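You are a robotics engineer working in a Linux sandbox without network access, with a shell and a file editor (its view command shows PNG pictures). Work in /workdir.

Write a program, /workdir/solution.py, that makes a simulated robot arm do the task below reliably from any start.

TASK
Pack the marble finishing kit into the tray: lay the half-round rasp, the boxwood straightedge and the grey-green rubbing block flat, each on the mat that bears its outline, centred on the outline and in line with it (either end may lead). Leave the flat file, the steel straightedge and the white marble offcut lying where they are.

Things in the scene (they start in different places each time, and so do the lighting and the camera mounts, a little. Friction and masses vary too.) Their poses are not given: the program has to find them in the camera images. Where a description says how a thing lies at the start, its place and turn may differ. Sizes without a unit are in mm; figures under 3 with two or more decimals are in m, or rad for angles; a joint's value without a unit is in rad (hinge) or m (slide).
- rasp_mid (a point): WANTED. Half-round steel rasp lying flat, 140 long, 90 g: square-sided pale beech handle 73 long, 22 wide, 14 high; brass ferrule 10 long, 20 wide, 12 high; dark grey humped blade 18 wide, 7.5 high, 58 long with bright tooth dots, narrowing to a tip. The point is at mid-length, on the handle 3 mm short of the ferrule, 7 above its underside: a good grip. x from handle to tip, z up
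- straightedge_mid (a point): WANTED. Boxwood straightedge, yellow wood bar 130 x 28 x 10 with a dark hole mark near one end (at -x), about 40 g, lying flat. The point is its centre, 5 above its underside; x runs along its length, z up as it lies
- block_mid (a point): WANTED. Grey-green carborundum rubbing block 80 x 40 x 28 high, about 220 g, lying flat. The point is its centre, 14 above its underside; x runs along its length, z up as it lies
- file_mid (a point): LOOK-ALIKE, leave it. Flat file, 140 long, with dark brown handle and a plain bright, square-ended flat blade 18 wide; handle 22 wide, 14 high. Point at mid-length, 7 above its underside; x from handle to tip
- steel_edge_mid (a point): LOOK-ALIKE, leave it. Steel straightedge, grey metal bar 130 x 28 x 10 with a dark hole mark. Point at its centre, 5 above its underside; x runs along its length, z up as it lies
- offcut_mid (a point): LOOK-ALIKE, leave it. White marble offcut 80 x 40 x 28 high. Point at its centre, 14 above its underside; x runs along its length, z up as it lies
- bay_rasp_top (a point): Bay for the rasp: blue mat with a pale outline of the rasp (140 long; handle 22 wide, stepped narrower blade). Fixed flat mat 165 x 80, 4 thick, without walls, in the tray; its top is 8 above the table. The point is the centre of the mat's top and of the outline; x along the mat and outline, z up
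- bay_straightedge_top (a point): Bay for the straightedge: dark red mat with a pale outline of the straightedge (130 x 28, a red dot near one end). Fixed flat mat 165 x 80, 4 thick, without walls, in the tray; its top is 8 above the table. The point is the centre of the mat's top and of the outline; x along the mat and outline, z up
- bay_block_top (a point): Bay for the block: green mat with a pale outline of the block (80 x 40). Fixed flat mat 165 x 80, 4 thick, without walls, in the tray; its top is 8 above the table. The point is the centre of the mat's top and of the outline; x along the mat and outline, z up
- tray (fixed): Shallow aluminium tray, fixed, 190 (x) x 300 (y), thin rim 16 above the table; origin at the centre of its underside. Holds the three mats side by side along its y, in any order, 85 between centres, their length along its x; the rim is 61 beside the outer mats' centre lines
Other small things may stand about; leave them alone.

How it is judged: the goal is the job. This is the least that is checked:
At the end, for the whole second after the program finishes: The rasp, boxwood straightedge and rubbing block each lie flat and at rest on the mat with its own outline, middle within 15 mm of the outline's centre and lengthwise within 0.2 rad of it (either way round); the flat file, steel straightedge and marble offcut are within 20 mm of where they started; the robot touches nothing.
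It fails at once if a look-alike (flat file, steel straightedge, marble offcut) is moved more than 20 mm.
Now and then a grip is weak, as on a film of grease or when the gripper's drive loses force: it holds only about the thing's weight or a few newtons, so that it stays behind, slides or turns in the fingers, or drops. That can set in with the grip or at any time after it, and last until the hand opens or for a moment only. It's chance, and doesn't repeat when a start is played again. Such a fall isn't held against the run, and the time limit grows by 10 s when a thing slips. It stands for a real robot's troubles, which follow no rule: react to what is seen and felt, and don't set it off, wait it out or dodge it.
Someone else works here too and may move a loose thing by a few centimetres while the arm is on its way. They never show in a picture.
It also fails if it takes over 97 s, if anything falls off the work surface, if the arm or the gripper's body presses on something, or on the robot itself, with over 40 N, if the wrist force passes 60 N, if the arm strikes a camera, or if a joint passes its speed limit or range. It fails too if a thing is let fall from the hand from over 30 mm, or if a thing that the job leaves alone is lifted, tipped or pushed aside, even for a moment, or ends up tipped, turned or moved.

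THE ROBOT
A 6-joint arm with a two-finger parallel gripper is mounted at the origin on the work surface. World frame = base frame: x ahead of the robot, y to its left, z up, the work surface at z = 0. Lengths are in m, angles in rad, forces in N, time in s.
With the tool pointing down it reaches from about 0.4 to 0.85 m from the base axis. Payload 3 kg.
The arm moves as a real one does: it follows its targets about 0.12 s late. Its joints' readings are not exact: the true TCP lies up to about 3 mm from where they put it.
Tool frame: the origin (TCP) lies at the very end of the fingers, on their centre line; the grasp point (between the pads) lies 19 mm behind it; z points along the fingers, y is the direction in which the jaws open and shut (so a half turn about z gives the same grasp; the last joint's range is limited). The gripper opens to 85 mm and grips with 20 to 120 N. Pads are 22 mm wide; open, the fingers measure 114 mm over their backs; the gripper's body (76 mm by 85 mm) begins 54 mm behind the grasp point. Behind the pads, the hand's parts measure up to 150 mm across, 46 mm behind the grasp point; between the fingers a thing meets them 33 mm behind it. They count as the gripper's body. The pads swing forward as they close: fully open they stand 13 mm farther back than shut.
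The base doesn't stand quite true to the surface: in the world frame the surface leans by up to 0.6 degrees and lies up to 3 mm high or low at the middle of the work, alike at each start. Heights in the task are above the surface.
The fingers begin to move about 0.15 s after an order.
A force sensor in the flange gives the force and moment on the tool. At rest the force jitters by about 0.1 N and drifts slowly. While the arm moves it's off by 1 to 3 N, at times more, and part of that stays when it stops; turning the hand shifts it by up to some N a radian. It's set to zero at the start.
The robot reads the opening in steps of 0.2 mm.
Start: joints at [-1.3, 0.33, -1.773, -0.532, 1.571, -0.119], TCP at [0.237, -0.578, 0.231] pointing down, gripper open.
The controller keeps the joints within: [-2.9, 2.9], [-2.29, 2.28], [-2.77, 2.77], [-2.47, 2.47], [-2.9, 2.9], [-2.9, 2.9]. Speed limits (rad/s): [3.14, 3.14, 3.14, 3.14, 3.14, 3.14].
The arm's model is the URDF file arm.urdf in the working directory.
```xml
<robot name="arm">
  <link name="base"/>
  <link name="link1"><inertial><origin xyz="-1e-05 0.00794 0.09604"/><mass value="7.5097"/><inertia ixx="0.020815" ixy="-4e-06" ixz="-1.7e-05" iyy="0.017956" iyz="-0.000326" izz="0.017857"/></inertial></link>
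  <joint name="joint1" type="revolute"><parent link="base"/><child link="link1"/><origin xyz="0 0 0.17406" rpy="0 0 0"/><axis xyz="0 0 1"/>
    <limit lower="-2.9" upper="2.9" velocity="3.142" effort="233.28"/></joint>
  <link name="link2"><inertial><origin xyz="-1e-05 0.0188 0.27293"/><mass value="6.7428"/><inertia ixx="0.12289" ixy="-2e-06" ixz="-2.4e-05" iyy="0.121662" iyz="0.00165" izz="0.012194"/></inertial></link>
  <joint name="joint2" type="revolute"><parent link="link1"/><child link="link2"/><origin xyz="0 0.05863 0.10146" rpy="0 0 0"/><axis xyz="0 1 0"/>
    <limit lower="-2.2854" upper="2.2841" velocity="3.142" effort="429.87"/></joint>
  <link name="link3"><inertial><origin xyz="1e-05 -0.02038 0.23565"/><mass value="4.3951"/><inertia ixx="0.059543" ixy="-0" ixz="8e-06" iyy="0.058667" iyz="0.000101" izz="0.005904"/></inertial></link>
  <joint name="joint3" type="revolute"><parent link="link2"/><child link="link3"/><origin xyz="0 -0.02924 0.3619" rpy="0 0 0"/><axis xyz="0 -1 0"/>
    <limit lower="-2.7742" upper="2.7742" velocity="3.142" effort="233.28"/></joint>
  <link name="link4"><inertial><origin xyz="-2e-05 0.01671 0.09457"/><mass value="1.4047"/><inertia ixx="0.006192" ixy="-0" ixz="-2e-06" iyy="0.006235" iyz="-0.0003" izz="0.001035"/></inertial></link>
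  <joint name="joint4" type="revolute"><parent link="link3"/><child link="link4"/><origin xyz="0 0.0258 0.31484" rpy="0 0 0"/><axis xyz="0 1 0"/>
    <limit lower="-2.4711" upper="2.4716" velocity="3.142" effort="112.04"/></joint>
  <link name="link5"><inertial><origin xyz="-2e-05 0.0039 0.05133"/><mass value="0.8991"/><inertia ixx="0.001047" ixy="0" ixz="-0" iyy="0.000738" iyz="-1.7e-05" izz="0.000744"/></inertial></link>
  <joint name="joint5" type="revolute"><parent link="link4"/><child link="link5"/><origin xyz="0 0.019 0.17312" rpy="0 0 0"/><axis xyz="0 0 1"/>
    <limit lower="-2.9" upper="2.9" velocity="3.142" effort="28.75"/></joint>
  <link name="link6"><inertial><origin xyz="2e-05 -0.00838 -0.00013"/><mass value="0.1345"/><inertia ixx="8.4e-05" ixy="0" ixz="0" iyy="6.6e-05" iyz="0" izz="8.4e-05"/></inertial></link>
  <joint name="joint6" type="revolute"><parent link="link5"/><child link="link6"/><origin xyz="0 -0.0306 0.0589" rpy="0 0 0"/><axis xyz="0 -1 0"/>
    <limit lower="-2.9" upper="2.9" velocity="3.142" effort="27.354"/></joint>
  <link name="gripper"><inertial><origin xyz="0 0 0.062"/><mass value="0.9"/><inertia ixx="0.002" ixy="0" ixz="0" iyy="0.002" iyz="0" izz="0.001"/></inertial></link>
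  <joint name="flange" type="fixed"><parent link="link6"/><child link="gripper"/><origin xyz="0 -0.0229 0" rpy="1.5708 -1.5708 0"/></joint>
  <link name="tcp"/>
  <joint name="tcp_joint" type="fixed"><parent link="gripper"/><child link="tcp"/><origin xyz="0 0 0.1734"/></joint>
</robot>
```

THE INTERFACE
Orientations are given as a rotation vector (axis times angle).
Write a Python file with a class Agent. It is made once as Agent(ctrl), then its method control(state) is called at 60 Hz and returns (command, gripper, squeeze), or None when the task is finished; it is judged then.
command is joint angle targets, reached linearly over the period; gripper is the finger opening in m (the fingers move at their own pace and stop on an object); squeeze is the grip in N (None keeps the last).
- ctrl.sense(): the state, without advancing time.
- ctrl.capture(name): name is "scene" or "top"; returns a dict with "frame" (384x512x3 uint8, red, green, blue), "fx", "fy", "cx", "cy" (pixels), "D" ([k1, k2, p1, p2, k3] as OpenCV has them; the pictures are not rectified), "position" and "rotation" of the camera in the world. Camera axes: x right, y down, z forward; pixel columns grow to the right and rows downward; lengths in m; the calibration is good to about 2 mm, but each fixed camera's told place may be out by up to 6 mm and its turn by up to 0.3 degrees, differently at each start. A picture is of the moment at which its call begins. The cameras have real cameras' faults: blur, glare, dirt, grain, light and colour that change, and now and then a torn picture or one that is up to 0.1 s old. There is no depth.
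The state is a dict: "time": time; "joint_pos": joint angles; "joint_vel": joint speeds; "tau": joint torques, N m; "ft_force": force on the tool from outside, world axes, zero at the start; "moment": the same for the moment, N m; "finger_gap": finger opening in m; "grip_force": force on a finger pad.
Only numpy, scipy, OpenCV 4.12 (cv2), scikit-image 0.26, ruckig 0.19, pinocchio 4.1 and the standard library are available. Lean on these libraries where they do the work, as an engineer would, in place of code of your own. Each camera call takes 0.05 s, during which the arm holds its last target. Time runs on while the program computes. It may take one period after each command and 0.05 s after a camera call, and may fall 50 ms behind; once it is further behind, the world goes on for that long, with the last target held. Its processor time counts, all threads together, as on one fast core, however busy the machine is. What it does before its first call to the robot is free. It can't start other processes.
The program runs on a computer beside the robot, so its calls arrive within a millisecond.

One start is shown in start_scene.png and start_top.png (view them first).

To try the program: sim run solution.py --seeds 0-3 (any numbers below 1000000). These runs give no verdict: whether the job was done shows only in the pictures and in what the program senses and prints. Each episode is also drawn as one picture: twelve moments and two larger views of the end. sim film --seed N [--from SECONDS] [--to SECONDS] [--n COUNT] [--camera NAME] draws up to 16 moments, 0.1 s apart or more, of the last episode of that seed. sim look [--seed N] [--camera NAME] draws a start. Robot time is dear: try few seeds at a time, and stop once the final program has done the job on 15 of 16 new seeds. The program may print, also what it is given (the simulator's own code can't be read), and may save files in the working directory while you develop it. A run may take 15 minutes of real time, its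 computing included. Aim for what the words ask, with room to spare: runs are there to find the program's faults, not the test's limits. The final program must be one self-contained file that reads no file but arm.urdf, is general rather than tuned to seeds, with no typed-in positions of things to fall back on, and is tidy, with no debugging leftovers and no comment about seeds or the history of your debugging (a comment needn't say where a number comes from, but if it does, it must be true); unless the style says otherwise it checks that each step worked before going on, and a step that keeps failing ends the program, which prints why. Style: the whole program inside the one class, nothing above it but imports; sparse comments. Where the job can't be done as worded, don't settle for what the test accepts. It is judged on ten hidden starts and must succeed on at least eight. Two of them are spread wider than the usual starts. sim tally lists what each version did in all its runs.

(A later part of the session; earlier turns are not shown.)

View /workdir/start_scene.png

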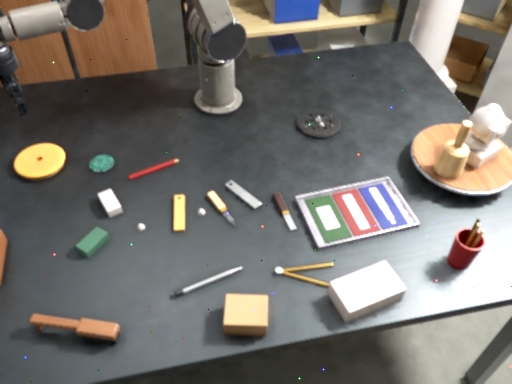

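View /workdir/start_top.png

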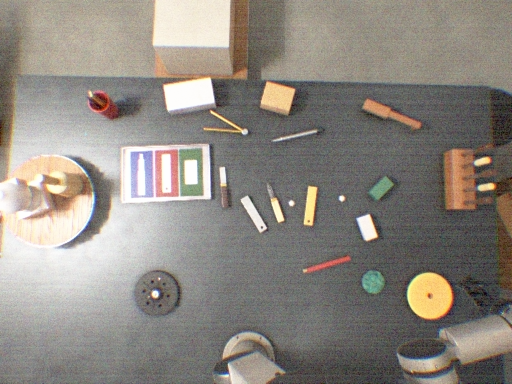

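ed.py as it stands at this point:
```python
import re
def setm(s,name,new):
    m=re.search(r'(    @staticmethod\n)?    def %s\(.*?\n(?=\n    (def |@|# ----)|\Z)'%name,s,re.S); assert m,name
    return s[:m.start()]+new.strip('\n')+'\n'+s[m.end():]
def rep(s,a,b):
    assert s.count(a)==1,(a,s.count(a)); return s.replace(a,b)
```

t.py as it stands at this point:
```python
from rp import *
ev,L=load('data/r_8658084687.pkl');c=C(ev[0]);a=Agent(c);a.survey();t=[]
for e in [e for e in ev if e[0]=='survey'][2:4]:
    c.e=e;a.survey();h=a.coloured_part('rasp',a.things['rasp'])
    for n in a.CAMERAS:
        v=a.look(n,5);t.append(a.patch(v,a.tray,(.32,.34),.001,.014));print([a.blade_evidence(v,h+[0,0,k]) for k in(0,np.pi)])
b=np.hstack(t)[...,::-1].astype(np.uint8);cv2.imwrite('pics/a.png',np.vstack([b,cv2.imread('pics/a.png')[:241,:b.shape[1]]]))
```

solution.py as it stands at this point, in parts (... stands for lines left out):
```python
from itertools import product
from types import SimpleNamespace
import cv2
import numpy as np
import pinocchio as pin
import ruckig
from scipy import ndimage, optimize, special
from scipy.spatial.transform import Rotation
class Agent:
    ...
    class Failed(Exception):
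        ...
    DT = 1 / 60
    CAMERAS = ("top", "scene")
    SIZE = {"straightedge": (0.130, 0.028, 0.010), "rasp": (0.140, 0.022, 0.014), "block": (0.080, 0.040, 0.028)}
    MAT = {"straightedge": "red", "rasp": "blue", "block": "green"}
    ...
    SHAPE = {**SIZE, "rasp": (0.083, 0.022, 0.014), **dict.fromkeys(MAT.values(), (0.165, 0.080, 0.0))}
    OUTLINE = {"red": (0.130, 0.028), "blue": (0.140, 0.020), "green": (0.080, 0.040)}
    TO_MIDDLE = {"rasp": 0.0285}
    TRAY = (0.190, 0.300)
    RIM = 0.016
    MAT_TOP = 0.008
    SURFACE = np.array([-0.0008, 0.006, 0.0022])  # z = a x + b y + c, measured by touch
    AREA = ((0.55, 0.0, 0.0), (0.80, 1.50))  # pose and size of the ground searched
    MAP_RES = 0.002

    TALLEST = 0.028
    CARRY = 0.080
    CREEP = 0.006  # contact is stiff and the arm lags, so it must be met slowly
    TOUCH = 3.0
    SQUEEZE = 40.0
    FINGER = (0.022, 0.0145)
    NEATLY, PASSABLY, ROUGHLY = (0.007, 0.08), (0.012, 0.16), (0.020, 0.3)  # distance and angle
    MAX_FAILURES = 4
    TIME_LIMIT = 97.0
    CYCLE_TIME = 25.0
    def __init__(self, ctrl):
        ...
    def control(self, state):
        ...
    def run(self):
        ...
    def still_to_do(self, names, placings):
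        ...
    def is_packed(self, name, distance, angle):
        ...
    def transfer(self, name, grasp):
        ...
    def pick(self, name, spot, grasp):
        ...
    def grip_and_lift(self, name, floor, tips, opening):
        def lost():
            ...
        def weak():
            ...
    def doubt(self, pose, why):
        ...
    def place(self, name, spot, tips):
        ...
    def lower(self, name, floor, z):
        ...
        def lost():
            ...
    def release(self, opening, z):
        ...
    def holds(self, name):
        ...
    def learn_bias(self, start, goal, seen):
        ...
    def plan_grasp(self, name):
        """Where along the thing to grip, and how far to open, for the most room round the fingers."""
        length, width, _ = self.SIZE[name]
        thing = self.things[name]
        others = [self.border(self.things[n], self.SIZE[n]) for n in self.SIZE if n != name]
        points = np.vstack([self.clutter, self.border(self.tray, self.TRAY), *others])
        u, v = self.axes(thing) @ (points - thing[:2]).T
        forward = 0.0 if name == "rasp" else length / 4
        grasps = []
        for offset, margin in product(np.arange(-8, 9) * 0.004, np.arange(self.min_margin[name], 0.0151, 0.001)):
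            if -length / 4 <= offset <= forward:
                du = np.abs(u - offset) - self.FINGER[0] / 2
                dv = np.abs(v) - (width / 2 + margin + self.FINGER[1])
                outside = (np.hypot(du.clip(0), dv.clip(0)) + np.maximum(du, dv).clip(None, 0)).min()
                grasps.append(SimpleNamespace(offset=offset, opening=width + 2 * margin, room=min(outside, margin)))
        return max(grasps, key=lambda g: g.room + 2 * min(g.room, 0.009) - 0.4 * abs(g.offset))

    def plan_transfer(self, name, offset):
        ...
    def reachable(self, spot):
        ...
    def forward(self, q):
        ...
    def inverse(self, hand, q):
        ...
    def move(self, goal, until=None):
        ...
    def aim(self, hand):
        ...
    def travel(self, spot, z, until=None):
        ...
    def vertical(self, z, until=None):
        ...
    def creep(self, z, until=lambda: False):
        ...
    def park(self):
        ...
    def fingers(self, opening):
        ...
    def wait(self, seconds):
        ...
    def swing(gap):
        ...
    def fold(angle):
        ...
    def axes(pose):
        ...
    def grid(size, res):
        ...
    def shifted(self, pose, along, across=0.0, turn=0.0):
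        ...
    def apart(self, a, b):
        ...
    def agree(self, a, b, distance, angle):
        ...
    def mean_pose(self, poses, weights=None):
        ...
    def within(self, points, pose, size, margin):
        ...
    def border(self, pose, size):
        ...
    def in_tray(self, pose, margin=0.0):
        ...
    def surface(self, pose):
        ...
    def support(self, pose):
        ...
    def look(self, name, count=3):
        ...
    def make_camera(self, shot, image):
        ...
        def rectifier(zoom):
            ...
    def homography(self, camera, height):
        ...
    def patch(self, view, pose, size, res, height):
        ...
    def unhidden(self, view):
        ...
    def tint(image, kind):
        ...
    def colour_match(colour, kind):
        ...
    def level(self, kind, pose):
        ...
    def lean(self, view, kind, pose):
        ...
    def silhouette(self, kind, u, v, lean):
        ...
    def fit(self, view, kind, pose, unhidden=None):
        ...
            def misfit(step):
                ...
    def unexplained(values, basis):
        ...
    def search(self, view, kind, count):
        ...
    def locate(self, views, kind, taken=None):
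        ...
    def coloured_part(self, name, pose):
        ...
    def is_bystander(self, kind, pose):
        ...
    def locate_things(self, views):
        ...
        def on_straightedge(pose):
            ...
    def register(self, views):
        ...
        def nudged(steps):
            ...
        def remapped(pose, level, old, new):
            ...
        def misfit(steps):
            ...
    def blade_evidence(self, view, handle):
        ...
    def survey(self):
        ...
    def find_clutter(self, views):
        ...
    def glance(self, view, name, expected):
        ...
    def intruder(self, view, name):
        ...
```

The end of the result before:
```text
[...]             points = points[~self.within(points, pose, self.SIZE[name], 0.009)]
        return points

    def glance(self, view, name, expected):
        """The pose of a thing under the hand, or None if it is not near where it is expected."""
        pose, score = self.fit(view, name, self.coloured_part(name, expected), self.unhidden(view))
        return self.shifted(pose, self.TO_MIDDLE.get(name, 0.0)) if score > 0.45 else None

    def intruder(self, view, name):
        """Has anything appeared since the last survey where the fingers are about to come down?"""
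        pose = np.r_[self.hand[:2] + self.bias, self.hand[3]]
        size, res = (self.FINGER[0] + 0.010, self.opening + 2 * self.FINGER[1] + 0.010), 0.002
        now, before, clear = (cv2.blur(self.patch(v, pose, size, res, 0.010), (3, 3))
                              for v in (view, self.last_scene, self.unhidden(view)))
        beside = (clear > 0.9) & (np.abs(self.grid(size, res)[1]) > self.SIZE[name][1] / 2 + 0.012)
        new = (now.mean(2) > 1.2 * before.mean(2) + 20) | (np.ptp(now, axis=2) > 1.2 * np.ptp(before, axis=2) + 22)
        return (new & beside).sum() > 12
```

```bash
cd /workdir; cat > e10.py <<'E'
from ed import *
s=open('solution.py').read()
s=rep(s,'''        return max(grasps, key=lambda g: g.room + 2 * min(g.room, 0.009) - 0.4 * abs(g.offset))
''','''        return max(grasps, key=lambda g: (np.hypot(*self.shifted(thing, g.offset)[:2]) > self.MIN_REACH,
                                          g.room + 2 * min(g.room, 0.009) - 0.4 * abs(g.offset)))
''')
s=rep(s,"    TALLEST = 0.028\n","    MIN_REACH = 0.385\n    TALLEST = 0.028\n")
open('solution.py','w').write(s)
E
python3 e10.py; sim run solution.py --seeds 1000-1007
```

```text
seed 1000: ran (73.61 s, 3.64 s of it while the program computed)
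  peaks (forces smoothed over 0.04 s; joint_speed as a share of its limit): {'wrist_N': 11.46, 'joint_speed': 0.33}; upsets: ['rasp was moved 30 mm at 3.1 s']
  printed:
    32.4 s, rasp: it is no longer where it was seen; looking again
    Packed the straightedge, 2.7 mm and 0.00 rad from its outline
    Packed the rasp, 2.0 mm and 0.00 rad from its outline
    Packed the block, 7.4 mm and 0.01 rad from its outline
seed 1001: ran (88.03 s, 4.96 s of it while the program computed)
  peaks (forces smoothed over 0.04 s; joint_speed as a share of its limit): {'wrist_N': 16.56, 'joint_speed': 0.33}; upsets: ['rasp was moved 31 mm at 3.6 s']
  printed:
    4.4 s, rasp: it is no longer where it was seen; looking again
    43.4 s, block: weak grip; setting it down to grip again
    45.2 s, block: it slipped out while being lifted; looking again
    Packed the straightedge, 4.2 mm and 0.00 rad from its outline
    Packed the rasp, 2.5 mm and 0.02 rad from its outline
    Packed the block, 3.8 mm and 0.08 rad from its outline
seed 1002: ran (52.27 s, 2.47 s of it while the program computed)
  peaks (forces smoothed over 0.04 s; joint_speed as a share of its limit): {'wrist_N': 8.73, 'joint_speed': 0.76}
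  printed:
    Packed the straightedge, 3.2 mm and 0.00 rad from its outline
    Packed the rasp, 2.6 mm and 0.02 rad from its outline
    Packed the block, 4.1 mm and 0.03 rad from its outline
seed 1003: ran (75.47 s, 3.38 s of it while the program computed)
  peaks (forces smoothed over 0.04 s; joint_speed as a share of its limit): {'wrist_N': 6.79, 'joint_speed': 0.63}; upsets: ['rasp was moved 34 mm at 3.4 s']
  printed:
    9.2 s, straightedge: weak grip; setting it down to grip again
    21.4 s, rasp: it is no longer where it was seen; looking again
    Packed the straightedge, 1.5 mm and 0.00 rad from its outline
    Packed the rasp, 0.8 mm and 0.00 rad from its outline
    Packed the block, 1.3 mm and 0.01 rad from its outline
seed 1004: ran (54.89 s, 2.39 s of it while the program computed)
  peaks (forces smoothed over 0.04 s; joint_speed as a share of its limit): {'wrist_N': 5.79, 'joint_speed': 0.7}; upsets: ['rasp was moved 32 mm at 9.0 s']
  printed:
    31.8 s, rasp: it is no longer where it was seen; looking again
    Packed the straightedge, 6.4 mm and 0.00 rad from its outline
    Packed the rasp, 2.8 mm and 0.00 rad from its outline
    Packed the block, 2.0 mm and 0.00 rad from its outline
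seed 1005: ran (65.23 s, 2.53 s of it while the program computed)
  peaks (forces smoothed over 0.04 s; joint_speed as a share of its limit): {'wrist_N': 22.81, 'joint_speed': 0.75}
  printed:
    38.4 s, block: weak grip; setting it down to grip again
    40.2 s, block: it slipped out while being lifted; looking again
    Packed the straightedge, 2.6 mm and 0.00 rad from its outline
    Packed the rasp, 6.4 mm and 0.01 rad from its outline
    Packed the block, 3.7 mm and 0.03 rad from its outline
seed 1006: ran (75.76 s, 3.29 s of it while the program computed)
  peaks (forces smoothed over 0.04 s; joint_speed as a share of its limit): {'wrist_N': 7.54, 'joint_speed': 0.59}; upsets: ['rasp was moved 27 mm at 3.4 s']
  printed:
    21.2 s, rasp: it is no longer where it was seen; looking again
    Packed the straightedge, 3.9 mm and 0.01 rad from its outline
    Packed the rasp, 2.2 mm and 0.01 rad from its outline
    Packed the block, 0.5 mm and 0.01 rad from its outline
seed 1007: ran (53.27 s, 2.38 s of it while the program computed)
  peaks (forces smoothed over 0.04 s; joint_speed as a share of its limit): {'wrist_N': 9.34, 'joint_speed': 0.38}; upsets: ['rasp was moved 19 mm at 2.8 s']
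  printed:
    30.1 s, block: it is not seen on its outline; looking again
    Packed the straightedge, 4.1 mm and 0.00 rad from its outline
    Packed the rasp, 2.5 mm and 0.00 rad from its outline
    Packed the block, 5.3 mm and 0.00 rad from its outline
seed 1000 drawn, picture: /workdir/pics/film_46_1000.png
seed 1001 drawn, picture: /workdir/pics/film_46_1001.png
seed 1002 drawn, picture: /workdir/pics/film_46_1002.png
seed 1003 drawn, picture: /workdir/pics/film_46_1003.png
seed 1004 drawn, picture: /workdir/pics/film_46_1004.png
seed 1005 drawn, picture: /workdir/pics/film_46_1005.png
seed 1006 drawn, picture: /workdir/pics/film_46_1006.png
seed 1007 drawn, picture: /workdir/pics/film_46_1007.png
8 run
```

```bash
cd /workdir; cat > sheet.py <<'E'
import cv2,numpy as np,sys
t=[]
for f in sys.argv[1:]:
    im=cv2.imread(f); first=cv2.resize(im[:225,:300],(600,450),interpolation=cv2.INTER_CUBIC); end=im[675:1125,600:]; top=im[675:1125,:600]
    r=np.hstack([first[150:370,50:400],end[150:370,50:400],cv2.resize(top[150:310,90:320],(316,220),interpolation=cv2.INTER_CUBIC)]).copy()
    cv2.putText(r,f[-8:-4],(2,14),0,.5,(0,255,255)); t.append(r)
cv2.imwrite('pics/a.png',np.vstack(t))
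E
python3 sheet.py pics/film_46_100*.png
```

View /workdir/pics/a.png

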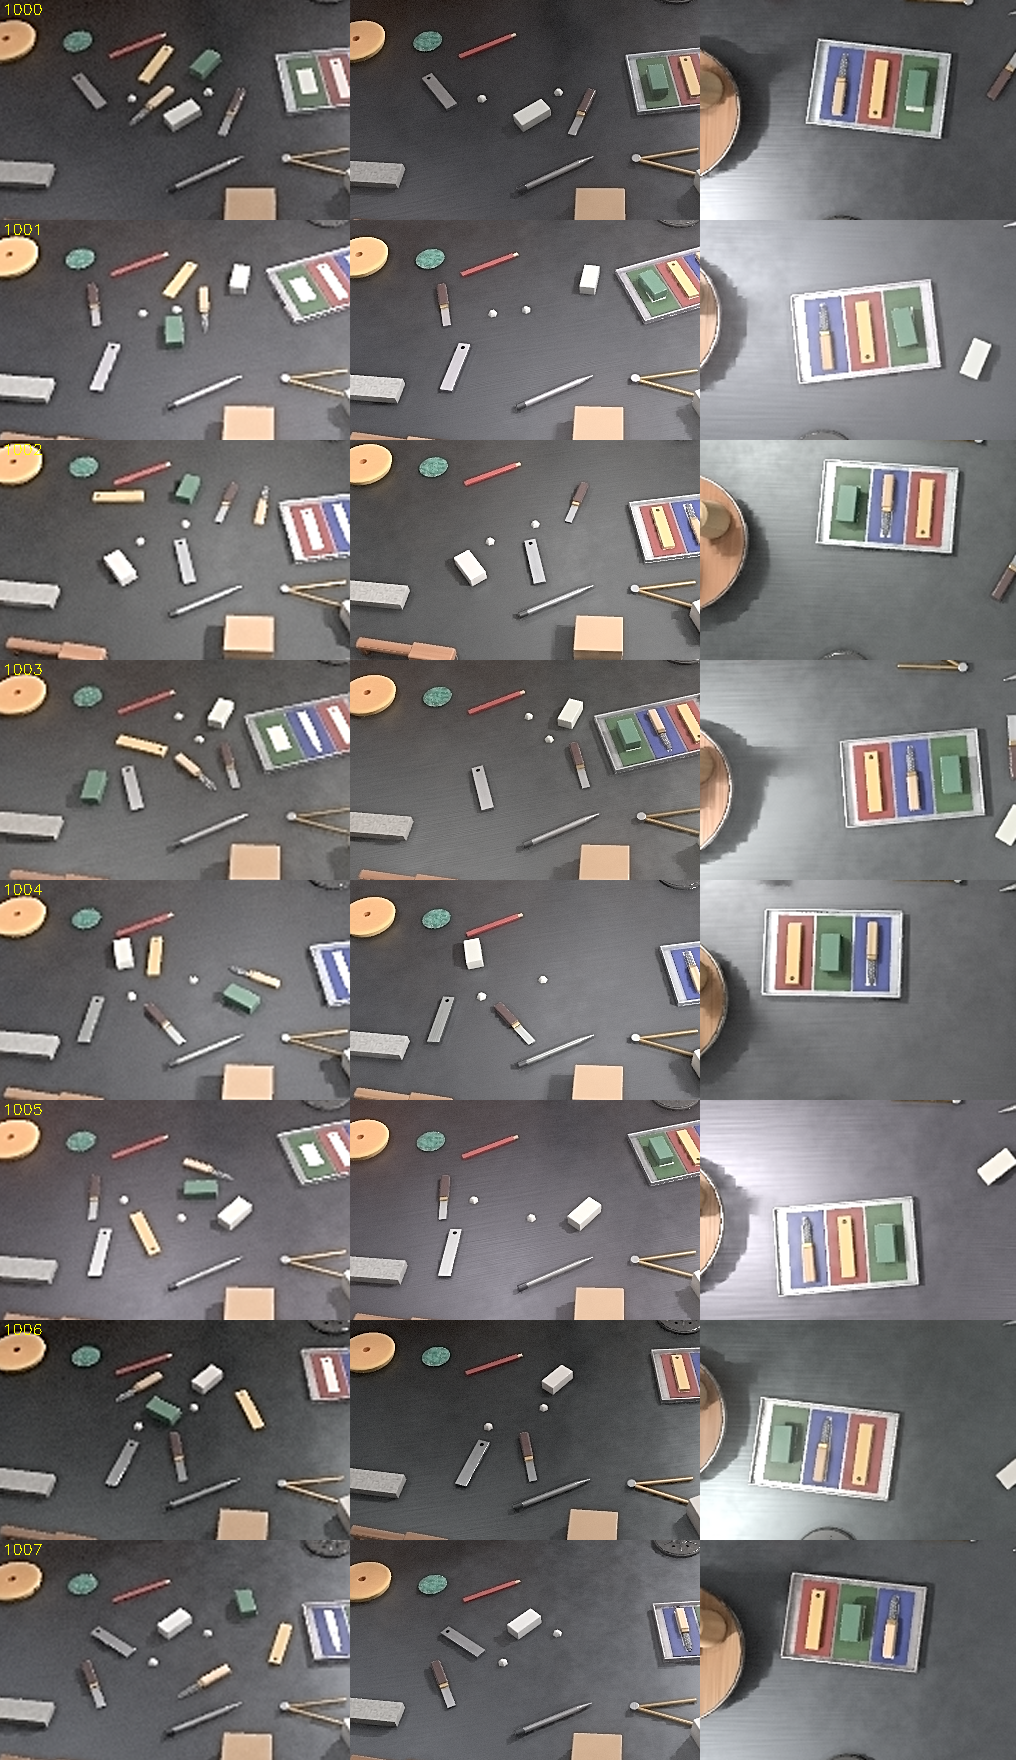

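```bash
cd /workdir; sim run solution.py --seeds 1008-1015 | grep -v drawn; python3 sheet.py $(ls pics/film_*_10{08,09,10,11,12,13,14,15}.png); sim tally
```

View /workdir/pics/a.png

```text
seed 1008: ran (57.23 s, 3.1 s of it while the program computed)
  peaks (forces smoothed over 0.04 s; joint_speed as a share of its limit): {'wrist_N': 6.08, 'joint_speed': 0.7}; upsets: ['rasp was moved 19 mm at 2.8 s']
  printed:
    20.5 s, rasp: it is no longer where it was seen; looking again
    Packed the straightedge, 2.0 mm and 0.01 rad from its outline
    Packed the rasp, 1.2 mm and 0.01 rad from its outline
    Packed the block, 3.7 mm and 0.02 rad from its outline
seed 1009: ran (56.66 s, 2.51 s of it while the program computed)
  peaks (forces smoothed over 0.04 s; joint_speed as a share of its limit): {'wrist_N': 5.63, 'joint_speed': 0.67}; upsets: ['rasp was moved 32 mm at 2.5 s']
  printed:
    18.0 s, rasp: it is no longer where it was seen; looking again
    Packed the straightedge, 4.9 mm and 0.00 rad from its outline
    Packed the rasp, 5.2 mm and 0.00 rad from its outline
    Packed the block, 1.0 mm and 0.02 rad from its outline
seed 1010: ran (49.64 s, 2.11 s of it while the program computed)
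  peaks (forces smoothed over 0.04 s; joint_speed as a share of its limit): {'wrist_N': 7.71, 'joint_speed': 0.43}
  printed:
    Packed the straightedge, 3.7 mm and 0.00 rad from its outline
    Packed the rasp, 2.4 mm and 0.00 rad from its outline
    Packed the block, 2.8 mm and 0.02 rad from its outline
seed 1011: ran (75.07 s, 3.6 s of it while the program computed)
  peaks (forces smoothed over 0.04 s; joint_speed as a share of its limit): {'wrist_N': 7.69, 'joint_speed': 0.76}; upsets: ['rasp was moved 32 mm at 17.3 s']
  printed:
    18.1 s, rasp: it is no longer where it was seen; looking again
    Packed the straightedge, 1.1 mm and 0.00 rad from its outline
    Packed the rasp, 1.4 mm and 0.00 rad from its outline
    Packed the block, 1.5 mm and 0.00 rad from its outline
seed 1012: ran (51.25 s, 1.87 s of it while the program computed)
  peaks (forces smoothed over 0.04 s; joint_speed as a share of its limit): {'wrist_N': 7.07, 'joint_speed': 0.49}
  printed:
    46.1 s, block: it is not seen on its outline; looking again
    Packed the straightedge, 2.2 mm and 0.00 rad from its outline
    Packed the rasp, 2.2 mm and 0.02 rad from its outline
    Packed the block, 4.7 mm and 0.00 rad from its outline
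seed 1013: ran (77.25 s, 3.58 s of it while the program computed)
  peaks (forces smoothed over 0.04 s; joint_speed as a share of its limit): {'wrist_N': 7.44, 'joint_speed': 0.41}; upsets: ['rasp was moved 30 mm at 2.9 s']
  printed:
    20.6 s, rasp: it is no longer where it was seen; looking again
    Packed the straightedge, 2.7 mm and 0.01 rad from its outline
    Packed the rasp, 3.7 mm and 0.00 rad from its outline
    Packed the block, 1.7 mm and 0.00 rad from its outline
seed 1014: ran (70.58 s, 3.02 s of it while the program computed)
  peaks (forces smoothed over 0.04 s; joint_speed as a share of its limit): {'wrist_N': 12.21, 'joint_speed': 0.61}
  printed:
    Packed the straightedge, 0.6 mm and 0.00 rad from its outline
    Packed the rasp, 1.5 mm and 0.00 rad from its outline
    Packed the block, 2.9 mm and 0.01 rad from its outline
seed 1015: ran (55.0 s, 2.92 s of it while the program computed)
  peaks (forces smoothed over 0.04 s; joint_speed as a share of its limit): {'wrist_N': 6.5, 'joint_speed': 0.53}; upsets: ['rasp was moved 29 mm at 2.9 s']
  printed:
    18.1 s, block: it is not seen on its outline; looking again
    Packed the straightedge, 2.3 mm and 0.00 rad from its outline
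    Packed the rasp, 2.5 mm and 0.01 rad from its outline
    Packed the block, 4.7 mm and 0.00 rad from its outline
8 run
version 1, grab.py: 12 runs, on seeds 0-11; peak wrist force 0 N, highest fall 0 mm, largest shift of a thing to be left alone 0 mm
version 2, probe.py: 1 runs, on seeds 6; peak wrist force 55 N, highest fall 0 mm, largest shift of a thing to be left alone 0 mm
version 3, dev.py: 4 runs, on seeds 0-3; peak wrist force 29 N, highest fall 0 mm, largest shift of a thing to be left alone 558 mm
version 4, dev.py: 6 runs, on seeds 2-7; peak wrist force 11 N, highest fall 0 mm, largest shift of a thing to be left alone 0 mm
version 5, dev.py: 8 runs, on seeds 8-15; peak wrist force 12 N, highest fall 0 mm, largest shift of a thing to be left alone 0 mm
version 6, devinj.py: 4 runs, on seeds 16-19; peak wrist force 13 N, highest fall 46 mm, largest shift of a thing to be left alone 0 mm
version 7, devinj.py: 3 runs, on seeds 16,20-21; peak wrist force 12 N, highest fall 57 mm, largest shift of a thing to be left alone 0 mm
version 8, solution.py as it stands: 16 runs, on seeds 1000-1015; peak wrist force 23 N, highest fall 0 mm, largest shift of a thing to be left alone 0 mm
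```

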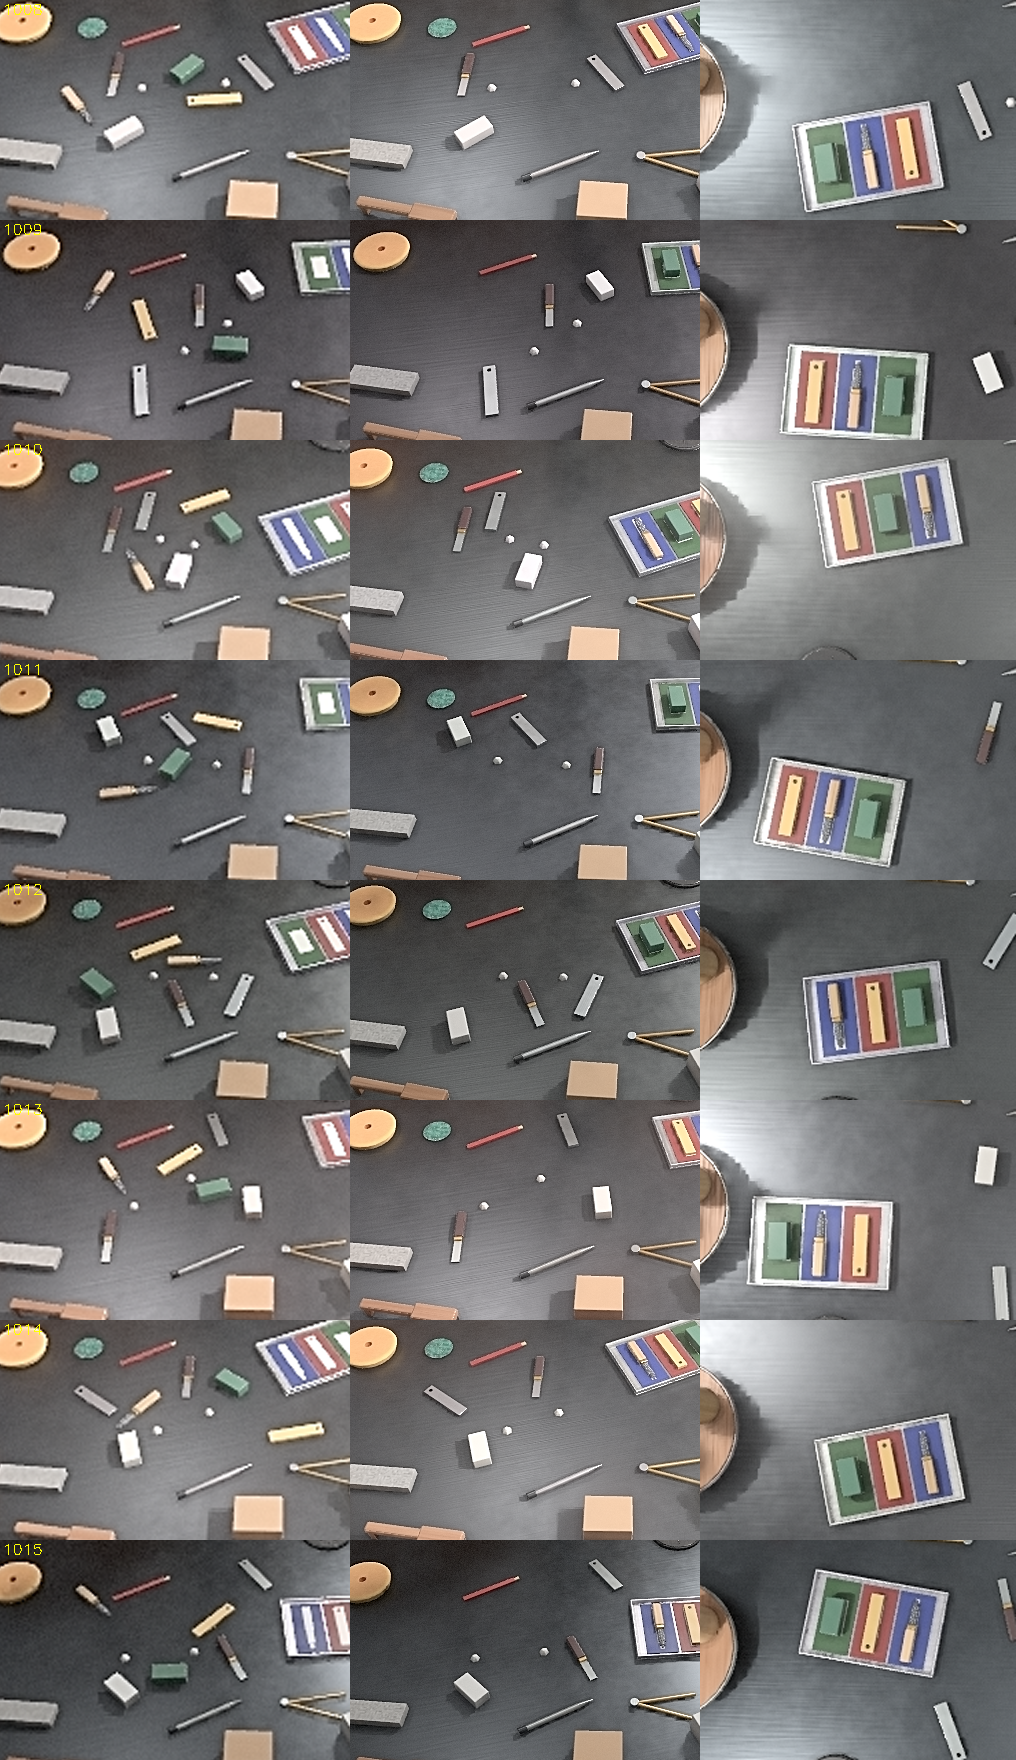

